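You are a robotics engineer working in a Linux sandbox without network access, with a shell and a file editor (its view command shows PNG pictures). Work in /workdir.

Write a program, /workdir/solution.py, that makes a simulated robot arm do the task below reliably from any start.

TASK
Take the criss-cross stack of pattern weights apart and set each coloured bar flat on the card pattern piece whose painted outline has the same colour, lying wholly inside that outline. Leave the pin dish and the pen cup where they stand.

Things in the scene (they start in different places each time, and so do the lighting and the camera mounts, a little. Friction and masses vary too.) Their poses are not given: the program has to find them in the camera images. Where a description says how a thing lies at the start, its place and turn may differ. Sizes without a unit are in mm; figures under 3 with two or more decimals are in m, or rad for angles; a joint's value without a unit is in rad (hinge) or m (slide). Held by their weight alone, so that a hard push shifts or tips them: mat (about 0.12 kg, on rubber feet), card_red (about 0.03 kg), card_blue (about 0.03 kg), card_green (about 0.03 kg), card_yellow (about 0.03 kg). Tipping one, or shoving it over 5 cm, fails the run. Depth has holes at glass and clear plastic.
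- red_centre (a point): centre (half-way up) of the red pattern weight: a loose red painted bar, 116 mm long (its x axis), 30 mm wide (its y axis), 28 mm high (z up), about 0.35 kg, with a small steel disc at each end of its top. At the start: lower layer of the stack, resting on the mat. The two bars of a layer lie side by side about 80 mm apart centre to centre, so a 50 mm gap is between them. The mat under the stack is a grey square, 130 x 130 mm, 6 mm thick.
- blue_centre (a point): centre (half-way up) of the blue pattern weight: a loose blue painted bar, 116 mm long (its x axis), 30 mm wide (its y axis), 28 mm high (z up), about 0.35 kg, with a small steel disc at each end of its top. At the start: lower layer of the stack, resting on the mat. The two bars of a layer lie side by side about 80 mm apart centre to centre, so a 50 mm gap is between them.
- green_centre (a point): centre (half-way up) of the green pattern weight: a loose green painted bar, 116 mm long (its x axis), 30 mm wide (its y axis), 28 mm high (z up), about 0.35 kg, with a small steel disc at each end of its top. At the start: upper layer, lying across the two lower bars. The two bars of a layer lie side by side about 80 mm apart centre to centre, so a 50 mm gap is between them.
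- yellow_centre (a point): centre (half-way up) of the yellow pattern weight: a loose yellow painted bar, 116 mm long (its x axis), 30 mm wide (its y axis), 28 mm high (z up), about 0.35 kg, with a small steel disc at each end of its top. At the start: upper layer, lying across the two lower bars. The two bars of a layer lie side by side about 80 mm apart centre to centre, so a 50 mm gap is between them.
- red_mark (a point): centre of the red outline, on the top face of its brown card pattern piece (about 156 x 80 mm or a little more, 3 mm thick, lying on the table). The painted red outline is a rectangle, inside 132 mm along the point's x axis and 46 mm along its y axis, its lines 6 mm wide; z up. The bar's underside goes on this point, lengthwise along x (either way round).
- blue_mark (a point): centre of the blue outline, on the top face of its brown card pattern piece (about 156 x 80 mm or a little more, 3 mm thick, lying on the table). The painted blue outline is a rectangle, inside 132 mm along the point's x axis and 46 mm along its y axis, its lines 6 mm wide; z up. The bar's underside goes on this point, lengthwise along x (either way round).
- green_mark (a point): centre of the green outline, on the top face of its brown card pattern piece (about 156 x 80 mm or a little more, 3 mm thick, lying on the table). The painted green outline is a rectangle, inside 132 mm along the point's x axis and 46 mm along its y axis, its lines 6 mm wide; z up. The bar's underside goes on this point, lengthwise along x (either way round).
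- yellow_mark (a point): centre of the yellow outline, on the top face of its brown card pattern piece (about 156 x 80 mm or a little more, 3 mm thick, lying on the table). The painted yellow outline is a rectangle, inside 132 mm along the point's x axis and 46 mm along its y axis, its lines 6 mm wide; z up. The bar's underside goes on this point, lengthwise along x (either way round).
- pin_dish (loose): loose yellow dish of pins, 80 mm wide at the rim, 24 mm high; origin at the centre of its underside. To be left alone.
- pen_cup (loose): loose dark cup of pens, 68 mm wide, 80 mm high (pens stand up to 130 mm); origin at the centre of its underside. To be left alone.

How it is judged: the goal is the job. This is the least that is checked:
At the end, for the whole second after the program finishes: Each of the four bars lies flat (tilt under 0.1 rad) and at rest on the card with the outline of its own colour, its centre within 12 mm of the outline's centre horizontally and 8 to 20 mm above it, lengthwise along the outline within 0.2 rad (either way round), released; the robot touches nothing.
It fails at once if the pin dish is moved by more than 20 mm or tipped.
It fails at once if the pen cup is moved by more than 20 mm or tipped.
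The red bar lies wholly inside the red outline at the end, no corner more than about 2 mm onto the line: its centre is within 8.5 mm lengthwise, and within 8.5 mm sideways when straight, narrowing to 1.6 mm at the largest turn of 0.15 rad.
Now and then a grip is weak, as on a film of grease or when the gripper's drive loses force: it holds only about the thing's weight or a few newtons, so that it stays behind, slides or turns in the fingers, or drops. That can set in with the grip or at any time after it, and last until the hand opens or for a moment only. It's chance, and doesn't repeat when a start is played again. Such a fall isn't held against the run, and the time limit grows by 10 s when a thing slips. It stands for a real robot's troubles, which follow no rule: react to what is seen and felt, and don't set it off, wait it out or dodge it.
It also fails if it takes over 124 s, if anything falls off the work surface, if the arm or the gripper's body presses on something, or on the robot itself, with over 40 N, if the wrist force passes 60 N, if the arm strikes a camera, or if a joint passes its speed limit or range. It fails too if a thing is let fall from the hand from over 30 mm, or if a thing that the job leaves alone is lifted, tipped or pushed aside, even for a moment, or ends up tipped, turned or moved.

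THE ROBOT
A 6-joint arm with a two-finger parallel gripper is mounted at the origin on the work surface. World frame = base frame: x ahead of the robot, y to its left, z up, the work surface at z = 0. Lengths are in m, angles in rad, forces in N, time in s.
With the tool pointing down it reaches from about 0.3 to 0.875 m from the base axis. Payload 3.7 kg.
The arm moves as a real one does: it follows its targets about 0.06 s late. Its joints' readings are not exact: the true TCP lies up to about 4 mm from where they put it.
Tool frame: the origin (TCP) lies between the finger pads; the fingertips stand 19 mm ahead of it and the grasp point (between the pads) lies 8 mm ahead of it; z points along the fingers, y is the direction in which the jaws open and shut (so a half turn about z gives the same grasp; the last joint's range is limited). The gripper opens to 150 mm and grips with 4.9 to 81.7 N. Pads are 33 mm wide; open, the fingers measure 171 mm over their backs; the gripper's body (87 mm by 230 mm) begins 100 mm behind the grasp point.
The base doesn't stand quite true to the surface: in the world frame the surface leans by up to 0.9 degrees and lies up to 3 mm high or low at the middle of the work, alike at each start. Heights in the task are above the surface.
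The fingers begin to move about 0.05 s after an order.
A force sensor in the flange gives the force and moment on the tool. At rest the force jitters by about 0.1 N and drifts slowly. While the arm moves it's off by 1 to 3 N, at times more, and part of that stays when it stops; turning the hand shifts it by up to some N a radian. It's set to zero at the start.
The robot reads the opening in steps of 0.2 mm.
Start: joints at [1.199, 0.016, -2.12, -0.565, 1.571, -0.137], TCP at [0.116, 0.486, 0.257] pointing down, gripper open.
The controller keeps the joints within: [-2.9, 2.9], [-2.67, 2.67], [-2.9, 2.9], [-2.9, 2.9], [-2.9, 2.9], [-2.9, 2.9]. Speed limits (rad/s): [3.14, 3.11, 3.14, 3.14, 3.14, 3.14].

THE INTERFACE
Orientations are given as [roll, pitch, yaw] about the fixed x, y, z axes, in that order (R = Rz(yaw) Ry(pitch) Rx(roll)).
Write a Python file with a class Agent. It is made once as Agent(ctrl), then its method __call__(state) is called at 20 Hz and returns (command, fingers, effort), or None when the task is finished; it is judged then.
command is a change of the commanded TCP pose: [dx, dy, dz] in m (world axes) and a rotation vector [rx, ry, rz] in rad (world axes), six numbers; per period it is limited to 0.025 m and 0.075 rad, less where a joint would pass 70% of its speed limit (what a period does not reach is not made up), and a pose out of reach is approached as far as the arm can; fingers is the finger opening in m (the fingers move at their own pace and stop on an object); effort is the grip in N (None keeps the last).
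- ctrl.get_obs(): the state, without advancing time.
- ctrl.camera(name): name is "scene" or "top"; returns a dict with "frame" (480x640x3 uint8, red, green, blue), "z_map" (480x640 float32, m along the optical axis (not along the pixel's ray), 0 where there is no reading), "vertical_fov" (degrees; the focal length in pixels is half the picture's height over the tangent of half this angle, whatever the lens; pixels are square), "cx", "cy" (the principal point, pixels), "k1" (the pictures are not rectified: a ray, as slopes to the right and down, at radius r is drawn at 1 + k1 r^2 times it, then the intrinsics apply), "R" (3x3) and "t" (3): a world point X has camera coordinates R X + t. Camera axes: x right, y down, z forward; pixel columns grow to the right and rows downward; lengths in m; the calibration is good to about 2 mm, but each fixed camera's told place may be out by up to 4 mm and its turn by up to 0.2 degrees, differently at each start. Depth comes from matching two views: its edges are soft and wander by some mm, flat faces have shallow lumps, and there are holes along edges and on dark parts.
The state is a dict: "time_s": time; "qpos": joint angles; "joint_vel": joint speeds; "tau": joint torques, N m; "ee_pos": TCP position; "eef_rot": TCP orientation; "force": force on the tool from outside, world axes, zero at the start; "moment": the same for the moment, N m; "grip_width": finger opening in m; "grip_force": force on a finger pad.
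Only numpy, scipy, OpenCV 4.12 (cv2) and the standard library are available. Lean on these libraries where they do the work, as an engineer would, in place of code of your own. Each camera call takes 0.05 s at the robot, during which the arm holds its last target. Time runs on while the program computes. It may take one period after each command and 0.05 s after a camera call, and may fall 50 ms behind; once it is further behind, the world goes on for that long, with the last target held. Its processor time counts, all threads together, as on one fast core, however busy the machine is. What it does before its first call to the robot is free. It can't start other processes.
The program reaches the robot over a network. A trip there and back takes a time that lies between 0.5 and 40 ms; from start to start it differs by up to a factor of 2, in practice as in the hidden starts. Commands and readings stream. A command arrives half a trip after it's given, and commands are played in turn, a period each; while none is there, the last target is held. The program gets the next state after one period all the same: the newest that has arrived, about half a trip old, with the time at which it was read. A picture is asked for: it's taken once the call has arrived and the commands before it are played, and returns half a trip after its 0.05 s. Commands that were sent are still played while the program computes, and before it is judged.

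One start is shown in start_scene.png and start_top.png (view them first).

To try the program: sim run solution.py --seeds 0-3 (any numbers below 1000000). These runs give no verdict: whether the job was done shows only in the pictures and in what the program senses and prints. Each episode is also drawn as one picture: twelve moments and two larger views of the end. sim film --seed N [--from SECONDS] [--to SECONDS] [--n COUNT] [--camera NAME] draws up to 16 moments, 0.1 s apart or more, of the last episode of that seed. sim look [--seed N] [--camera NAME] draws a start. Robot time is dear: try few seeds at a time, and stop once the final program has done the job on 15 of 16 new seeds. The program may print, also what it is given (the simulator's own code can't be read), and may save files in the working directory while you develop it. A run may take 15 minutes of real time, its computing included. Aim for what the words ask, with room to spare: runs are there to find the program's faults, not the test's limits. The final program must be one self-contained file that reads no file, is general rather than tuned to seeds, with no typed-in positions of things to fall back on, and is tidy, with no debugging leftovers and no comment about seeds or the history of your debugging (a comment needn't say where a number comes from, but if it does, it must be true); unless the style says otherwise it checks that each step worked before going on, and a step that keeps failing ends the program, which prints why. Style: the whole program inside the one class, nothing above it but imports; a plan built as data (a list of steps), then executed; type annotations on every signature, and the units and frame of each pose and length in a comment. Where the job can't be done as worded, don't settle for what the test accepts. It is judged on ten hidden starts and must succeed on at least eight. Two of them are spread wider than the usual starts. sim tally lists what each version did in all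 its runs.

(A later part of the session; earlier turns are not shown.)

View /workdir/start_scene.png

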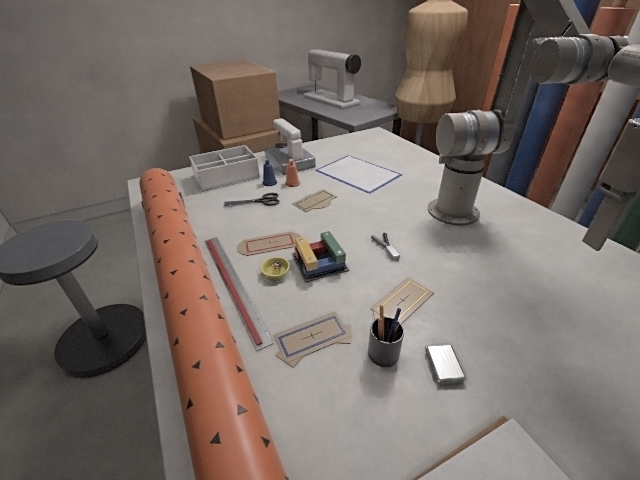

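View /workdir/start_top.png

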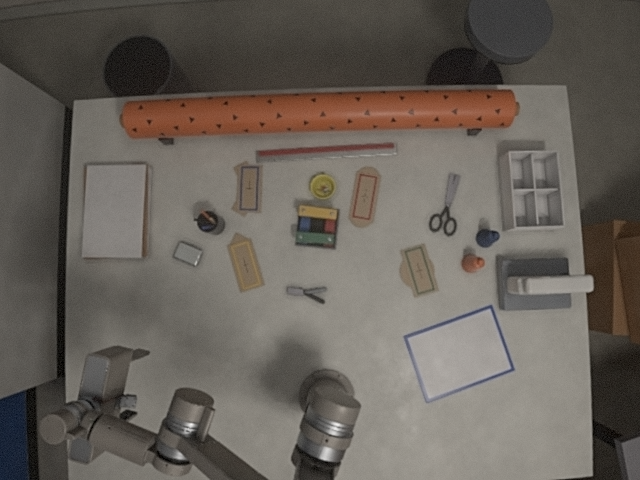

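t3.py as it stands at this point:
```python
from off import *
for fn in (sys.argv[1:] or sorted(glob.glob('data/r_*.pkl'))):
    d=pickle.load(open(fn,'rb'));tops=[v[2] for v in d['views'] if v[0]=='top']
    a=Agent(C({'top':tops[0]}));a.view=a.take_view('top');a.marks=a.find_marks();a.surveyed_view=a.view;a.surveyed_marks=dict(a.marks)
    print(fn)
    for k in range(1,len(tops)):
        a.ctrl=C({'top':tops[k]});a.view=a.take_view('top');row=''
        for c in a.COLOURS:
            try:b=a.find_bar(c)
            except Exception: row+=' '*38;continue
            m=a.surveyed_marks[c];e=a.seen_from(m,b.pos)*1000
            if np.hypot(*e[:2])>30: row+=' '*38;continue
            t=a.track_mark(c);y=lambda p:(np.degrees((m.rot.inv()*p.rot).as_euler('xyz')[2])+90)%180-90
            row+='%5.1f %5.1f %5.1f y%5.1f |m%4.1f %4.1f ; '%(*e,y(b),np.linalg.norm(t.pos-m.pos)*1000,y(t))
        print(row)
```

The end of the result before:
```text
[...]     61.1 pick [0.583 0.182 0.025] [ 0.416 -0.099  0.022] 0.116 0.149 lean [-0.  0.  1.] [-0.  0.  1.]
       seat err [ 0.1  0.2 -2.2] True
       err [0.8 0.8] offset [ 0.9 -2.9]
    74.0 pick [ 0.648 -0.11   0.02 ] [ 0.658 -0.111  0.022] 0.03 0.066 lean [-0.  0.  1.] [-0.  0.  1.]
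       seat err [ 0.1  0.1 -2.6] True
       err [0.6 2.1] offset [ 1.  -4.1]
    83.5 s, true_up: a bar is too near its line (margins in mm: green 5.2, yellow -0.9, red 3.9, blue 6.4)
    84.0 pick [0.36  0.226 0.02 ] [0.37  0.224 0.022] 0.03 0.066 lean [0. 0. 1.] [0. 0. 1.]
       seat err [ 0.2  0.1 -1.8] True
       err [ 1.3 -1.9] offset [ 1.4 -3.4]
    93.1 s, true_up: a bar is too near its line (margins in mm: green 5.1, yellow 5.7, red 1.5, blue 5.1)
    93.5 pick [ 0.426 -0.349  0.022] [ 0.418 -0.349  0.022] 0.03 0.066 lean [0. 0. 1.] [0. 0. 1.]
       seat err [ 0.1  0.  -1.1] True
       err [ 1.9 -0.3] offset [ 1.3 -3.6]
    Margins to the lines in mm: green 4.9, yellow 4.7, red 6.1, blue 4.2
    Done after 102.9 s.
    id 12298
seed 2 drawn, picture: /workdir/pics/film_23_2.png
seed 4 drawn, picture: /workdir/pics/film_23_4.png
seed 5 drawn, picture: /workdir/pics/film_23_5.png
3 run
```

```bash
cd /workdir; sim film --seed 4 --from 12.3 --to 14.1 --n 6; sim film --seed 4 --from 12.3 --to 14.1 --n 6 --camera top; python3 t3.py data/r_30153.pkl data/r_12298.pkl
```

View /workdir/pics/film_23_4.png

```text
picture: /workdir/pics/part_0_4.png
picture: /workdir/pics/part_1_4.png
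data/r_30153.pkl
                                                                                                                                                        
 -1.0   3.0  14.9 y  0.4 |m 0.3  0.0 ;                                                                                                                   
 -3.8   2.9  15.2 y  0.2 |m 0.2  0.0 ;   2.9   2.4  13.4 y -0.8 |m 0.3  0.0 ;                                                                             
 -5.1   2.9  14.9 y  0.1 |m 0.0 -0.2 ;   4.8   2.4  13.4 y -1.0 |m 0.3  0.0 ;   2.2  -1.0  12.1 y -0.2 |m 0.0  0.0 ;                                       
 -8.2   2.9  15.3 y -0.1 |m 0.2  0.0 ;   6.6   2.1  13.3 y  0.3 |m 0.3  0.0 ;   4.3  -1.0  12.4 y -0.1 |m 0.3 -0.2 ;   3.1   0.5  12.5 y  0.3 |m 0.4  0.0 ; 
  2.8  -0.6  14.3 y -0.5 |m 0.0 -0.2 ;   7.6   2.5  13.5 y  0.5 |m 0.3  0.0 ;   6.4  -1.1  13.0 y  1.0 |m 0.0  0.0 ;   4.1   0.5  13.1 y -0.0 |m 0.2  0.0 ; 
  2.7  -0.9  15.3 y -0.2 |m 0.3  0.0 ;   8.4   2.4  14.2 y -1.1 |m 0.3  0.0 ;   6.3  -0.7  12.8 y  1.0 |m 0.0 -0.2 ;   4.3   0.8  13.3 y -0.2 |m 0.4  0.0 ; 
  4.4  -1.0  14.6 y -0.1 |m 0.0  0.0 ;   0.8   1.4  13.5 y -0.5 |m 0.3  0.0 ;   7.5  -0.6  12.8 y  1.4 |m 0.4 -0.2 ;   6.2   0.8  12.7 y  0.1 |m 0.2  0.0 ; 
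  5.0  -0.9  14.0 y -0.1 |m 0.0  0.0 ;   0.8   1.6  13.5 y -0.4 |m 0.3  0.0 ;   7.7  -1.2  13.0 y  1.5 |m 0.4 -0.2 ;   6.5   0.8  13.4 y  0.3 |m 0.2 -0.2 ; 
  6.8  -1.1  14.8 y -0.1 |m 0.3  0.0 ;   2.8   0.9  13.9 y  0.1 |m 0.3  0.0 ;   4.0  -0.5  13.0 y -0.2 |m 0.4 -0.2 ;   7.1   1.5  12.9 y -0.9 |m 0.2  0.0 ; 
  6.6  -1.1  14.1 y  0.1 |m 0.3  0.0 ;   2.4   1.5  13.1 y -1.0 |m 0.3  0.0 ;   4.2  -0.6  12.2 y  0.0 |m 0.4 -0.2 ;   6.7   0.7  13.1 y  0.1 |m 0.2 -0.2 ; 
  8.3  -1.2  14.7 y -0.2 |m 0.3  0.0 ;   3.6   1.2  13.8 y  1.1 |m 0.3  0.0 ;   5.2  -0.6  13.3 y -0.4 |m 0.4 -0.2 ;   1.9   0.2  13.2 y -0.1 |m 0.2  0.0 ; 
  8.2  -1.1  14.5 y -0.1 |m 0.3 -0.2 ;   4.0   1.5  13.7 y  1.0 |m 0.3  0.0 ;   5.4  -0.3  12.4 y -0.1 |m 0.4 -0.2 ;   1.7   0.5  13.0 y -0.3 |m 0.2  0.0 ; 
  1.9  -0.5  14.5 y -0.4 |m 0.3  0.0 ;   4.5   1.8  13.3 y  0.6 |m 0.3  0.0 ;   6.9  -0.2  12.3 y -0.3 |m 0.4 -0.2 ;   3.2   0.3  13.5 y  0.2 |m 0.0  0.0 ; 
data/r_12298.pkl
                                                                                                                                                        
 -3.1   4.3  13.0 y -0.4 |m 0.3  0.0 ;                                                                                                                   
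 -4.2   4.1  12.1 y -0.5 |m 0.5 -0.2 ;  -1.5  -1.0  11.7 y -0.1 |m 0.3 -0.2 ;                                                                             
 -4.9   4.2  12.6 y -0.6 |m 0.3 -0.2 ;  -3.1  -1.0  12.3 y -0.3 |m 0.5 -0.2 ;                                                                             
 -6.4   4.8  12.6 y -0.7 |m 0.3  0.0 ;  -4.9  -1.2  12.3 y -0.6 |m 0.4 -0.2 ;   1.6   1.2  13.0 y -0.2 |m 0.5  0.0 ;                                       
 -7.7   4.4  12.2 y -0.5 |m 0.4  0.0 ;  -7.6  -1.1  12.1 y -0.7 |m 0.4 -0.2 ;   3.0   2.0  13.7 y -0.2 |m 0.5  0.0 ;   0.6   1.0  15.0 y  0.4 |m 0.3  0.0 ; 
  1.2   2.1  12.1 y -1.3 |m 0.5  0.0 ;  -8.8  -1.5  13.0 y -0.8 |m 0.3  0.0 ;   4.3   2.3  14.0 y -0.2 |m 0.6  0.0 ;   1.8   1.1  14.8 y  0.2 |m 0.2  0.0 ; 
  1.6   2.0  12.5 y -1.4 |m 0.5  0.0 ;  -9.3  -1.3  12.3 y -0.6 |m 0.4 -0.2 ;   4.4   2.0  13.9 y -0.4 |m 0.5  0.0 ;   1.9   0.7  14.7 y -0.0 |m 0.3  0.0 ; 
  2.2   2.3  12.7 y -1.0 |m 0.5  0.0 ;   1.8  -0.8  12.0 y -0.6 |m 0.5 -0.2 ;   7.2   1.5  13.5 y  0.5 |m 0.6  0.0 ;   2.9   0.4  14.6 y -0.1 |m 0.4  0.0 ; 
  2.4   1.9  12.6 y -1.0 |m 0.5  0.0 ;   1.9  -0.8  11.0 y -0.9 |m 0.3  0.0 ;   6.3   2.2  13.5 y  0.1 |m 0.6  0.0 ;   3.2   0.3  15.1 y -0.1 |m 0.3  0.0 ; 
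  3.2   1.7  12.2 y -0.0 |m 0.5  0.0 ;   3.1  -0.9  12.2 y -1.1 |m 0.3 -0.2 ;   1.9   0.1  13.4 y -0.2 |m 0.5  0.0 ;   4.1   0.9  14.9 y -0.1 |m 0.2  0.0 ;
```

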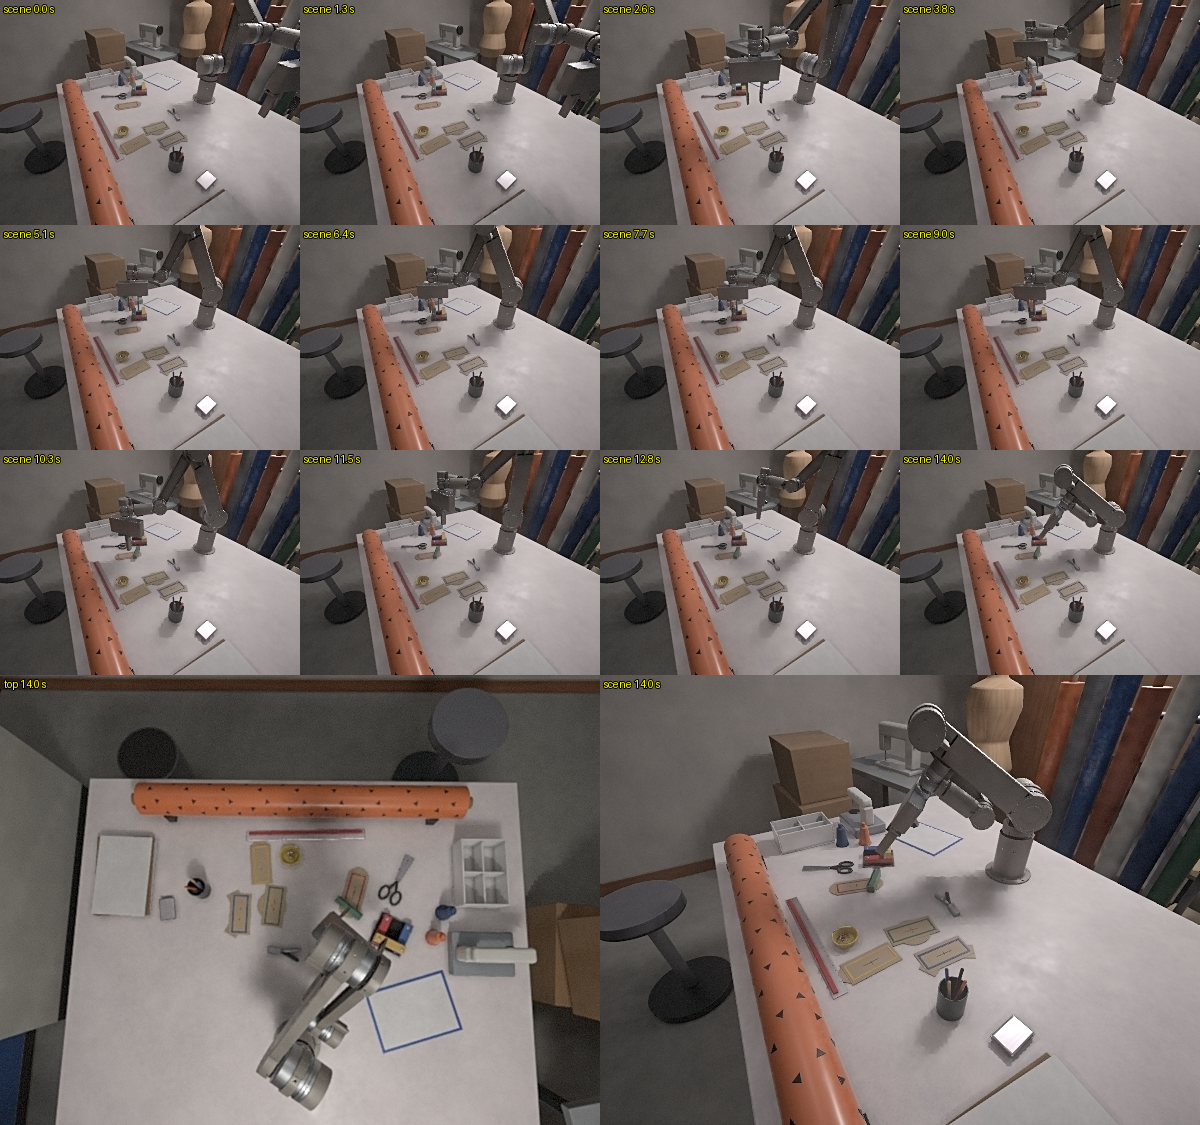

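```bash
cd /workdir; cat > kin.py <<'E'
import pickle,glob,numpy as np
from scipy.spatial.transform import Rotation as R
from scipy.optimize import least_squares
L=[s for f in glob.glob('data/r_*.pkl') for _,s,_,_ in pickle.load(open(f,'rb'))['log'][::10]]
q=np.array([s['qpos'] for s in L]);P=np.array([s['ee_pos'] for s in L]);Z=R.from_euler('xyz',[s['eef_rot'] for s in L]).apply([0,0,1])
print(q.min(0).round(2),q.max(0).round(2))
r=P[:,0]*np.cos(q[:,0])+P[:,1]*np.sin(q[:,0]);lat=-P[:,0]*np.sin(q[:,0])+P[:,1]*np.cos(q[:,0]);print('lat',lat.mean(),lat.std())
print((q[:,1]-q[:,2]+q[:,3]).std(),(q[:,1]-q[:,2]+q[:,3]).mean())
a=q[:,1];b=q[:,1]-q[:,2]
A=np.c_[np.sin(a),np.cos(a),np.sin(b),np.cos(b),np.ones(len(a))]
for y in(r,P[:,2]):
    c=np.linalg.lstsq(A,y,rcond=None)[0];print(c.round(4),(A@c-y).std())
for f in('data/r_30153.pkl','data/r_12298.pkl'):
  log=pickle.load(open(f,'rb'))['log'];held=False
  for i,(ph,s,c,p) in enumerate(log):
    h=s['grip_force']>3
    if h!=held and s['time_s']>60: print('grip' if h else '   rel',round(s['time_s'],1),(s['ee_pos']*1000).round(1),((s['ee_pos']-p)*1000).round(1),log[i-1][1]['force'].round(1),log[i-2][1]['force'].round(1))
    held=h
E
python3 kin.py
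```

View /workdir/pics/part_0_4.png

```text
[-1.23 -0.23 -2.68 -1.72  1.57 -2.  ] [ 1.2   0.78 -1.59 -0.56  1.57  1.85]
lat 0.06823318806088911 0.00013925012773655806
0.0031733137421912114 1.5707755561849281
[ 0.416  -0.0005  0.3261  0.0029  0.2157] 0.0008066343945061008
[ 3.000e-04  4.152e-01 -6.000e-04  3.292e-01  1.940e-02] 0.0006652489423797887
grip 66.5 [569.  231.1  32. ] [-0.1  0.1 -0.1] [-2.  -1.3  0.2] [-2.2 -1.2  0.3]
   rel 68.8 [580.  229.2  31.9] [0.8 0.3 0.4] [-1.9 -1.6  2.6] [-4.1 -1.5  7.8]
grip 75.6 [548.2  91.1  32. ] [-0.1  0.1 -0.1] [-3.8 -0.8  0.5] [-3.5 -1.5  0.2]
   rel 78.2 [539.5  91.3  31.9] [0.7 0.2 0.4] [-2.5 -1.3  2. ] [-5.5 -0.9 10.8]
grip 85.8 [598.  -64.5  31.9] [-0.2  0.2 -0.1] [-3.5 -2.3  0.2] [-3.1 -1.   0.2]
   rel 88.1 [592.2 -61.2  31.8] [ 1.  -0.1  0.5] [-3.9 -0.5  3. ] [-4.1 -0.7  4.1]
grip 96.0 [398.9 307.1  29.9] [-0.   0.1  0.1] [-3.  -1.2  0.2] [-3.3 -1.   0.4]
   rel 98.0 [392.4 309.3  33.2] [0.5 0.6 0.1] [-2.7 -0.8 -1.4] [-3.5 -1.9  1.9]
grip 104.5 [587.7 228.8  31.1] [-0.1 -0.  -0.2] [-2.  -1.1  0.1] [-2.3 -1.   0.5]
   rel 106.8 [579.5 229.6  31.1] [1.  0.4 0.5] [-3.4 -1.4  2. ] [-3.7 -1.5  3.7]
grip 65.4 [583.7 179.   31.5] [-0.1  0.  -0.2] [-0.3 -0.4  0.5] [ 0.  -0.5  0.4]
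   rel 70.7 [ 418.1 -101.7   30.6] [ 0.7 -0.1  0.4] [ 0.8 -1.2  3.1] [-3.7  1.  17. ]
grip 77.9 [ 648.5 -112.1   29.2] [-0.2  0.3 -0.2] [ 2.4 -6.6  1. ] [ 3.8 -0.9  0.3]
   rel 80.3 [ 659.3 -114.2   29. ] [ 0.6 -0.   0.4] [ 1.9 -1.   6.4] [ 1.5 -0.5  7.6]
grip 88.1 [360.7 222.2  28.2] [0.1 0.2 0.2] [ 4.6 -3.1 -0.4] [ 5.  -2.8 -0.2]
   rel 90.5 [372.  220.   28.2] [0.8 0.3 0.5] [ 4.9 -3.2  3.2] [ 1.1 -4.  15. ]
grip 98.1 [ 427.4 -352.4   34.2] [-0.1  0.2 -0. ] [ 4.5 -3.  -0.1] [ 4.4 -2.7 -0. ]
   rel 100.4 [ 420.2 -352.5   34.2] [ 0.4 -0.4  0.4] [ 3.3 -2.1  4.3] [ 3.7 -1.9  4.6]
```

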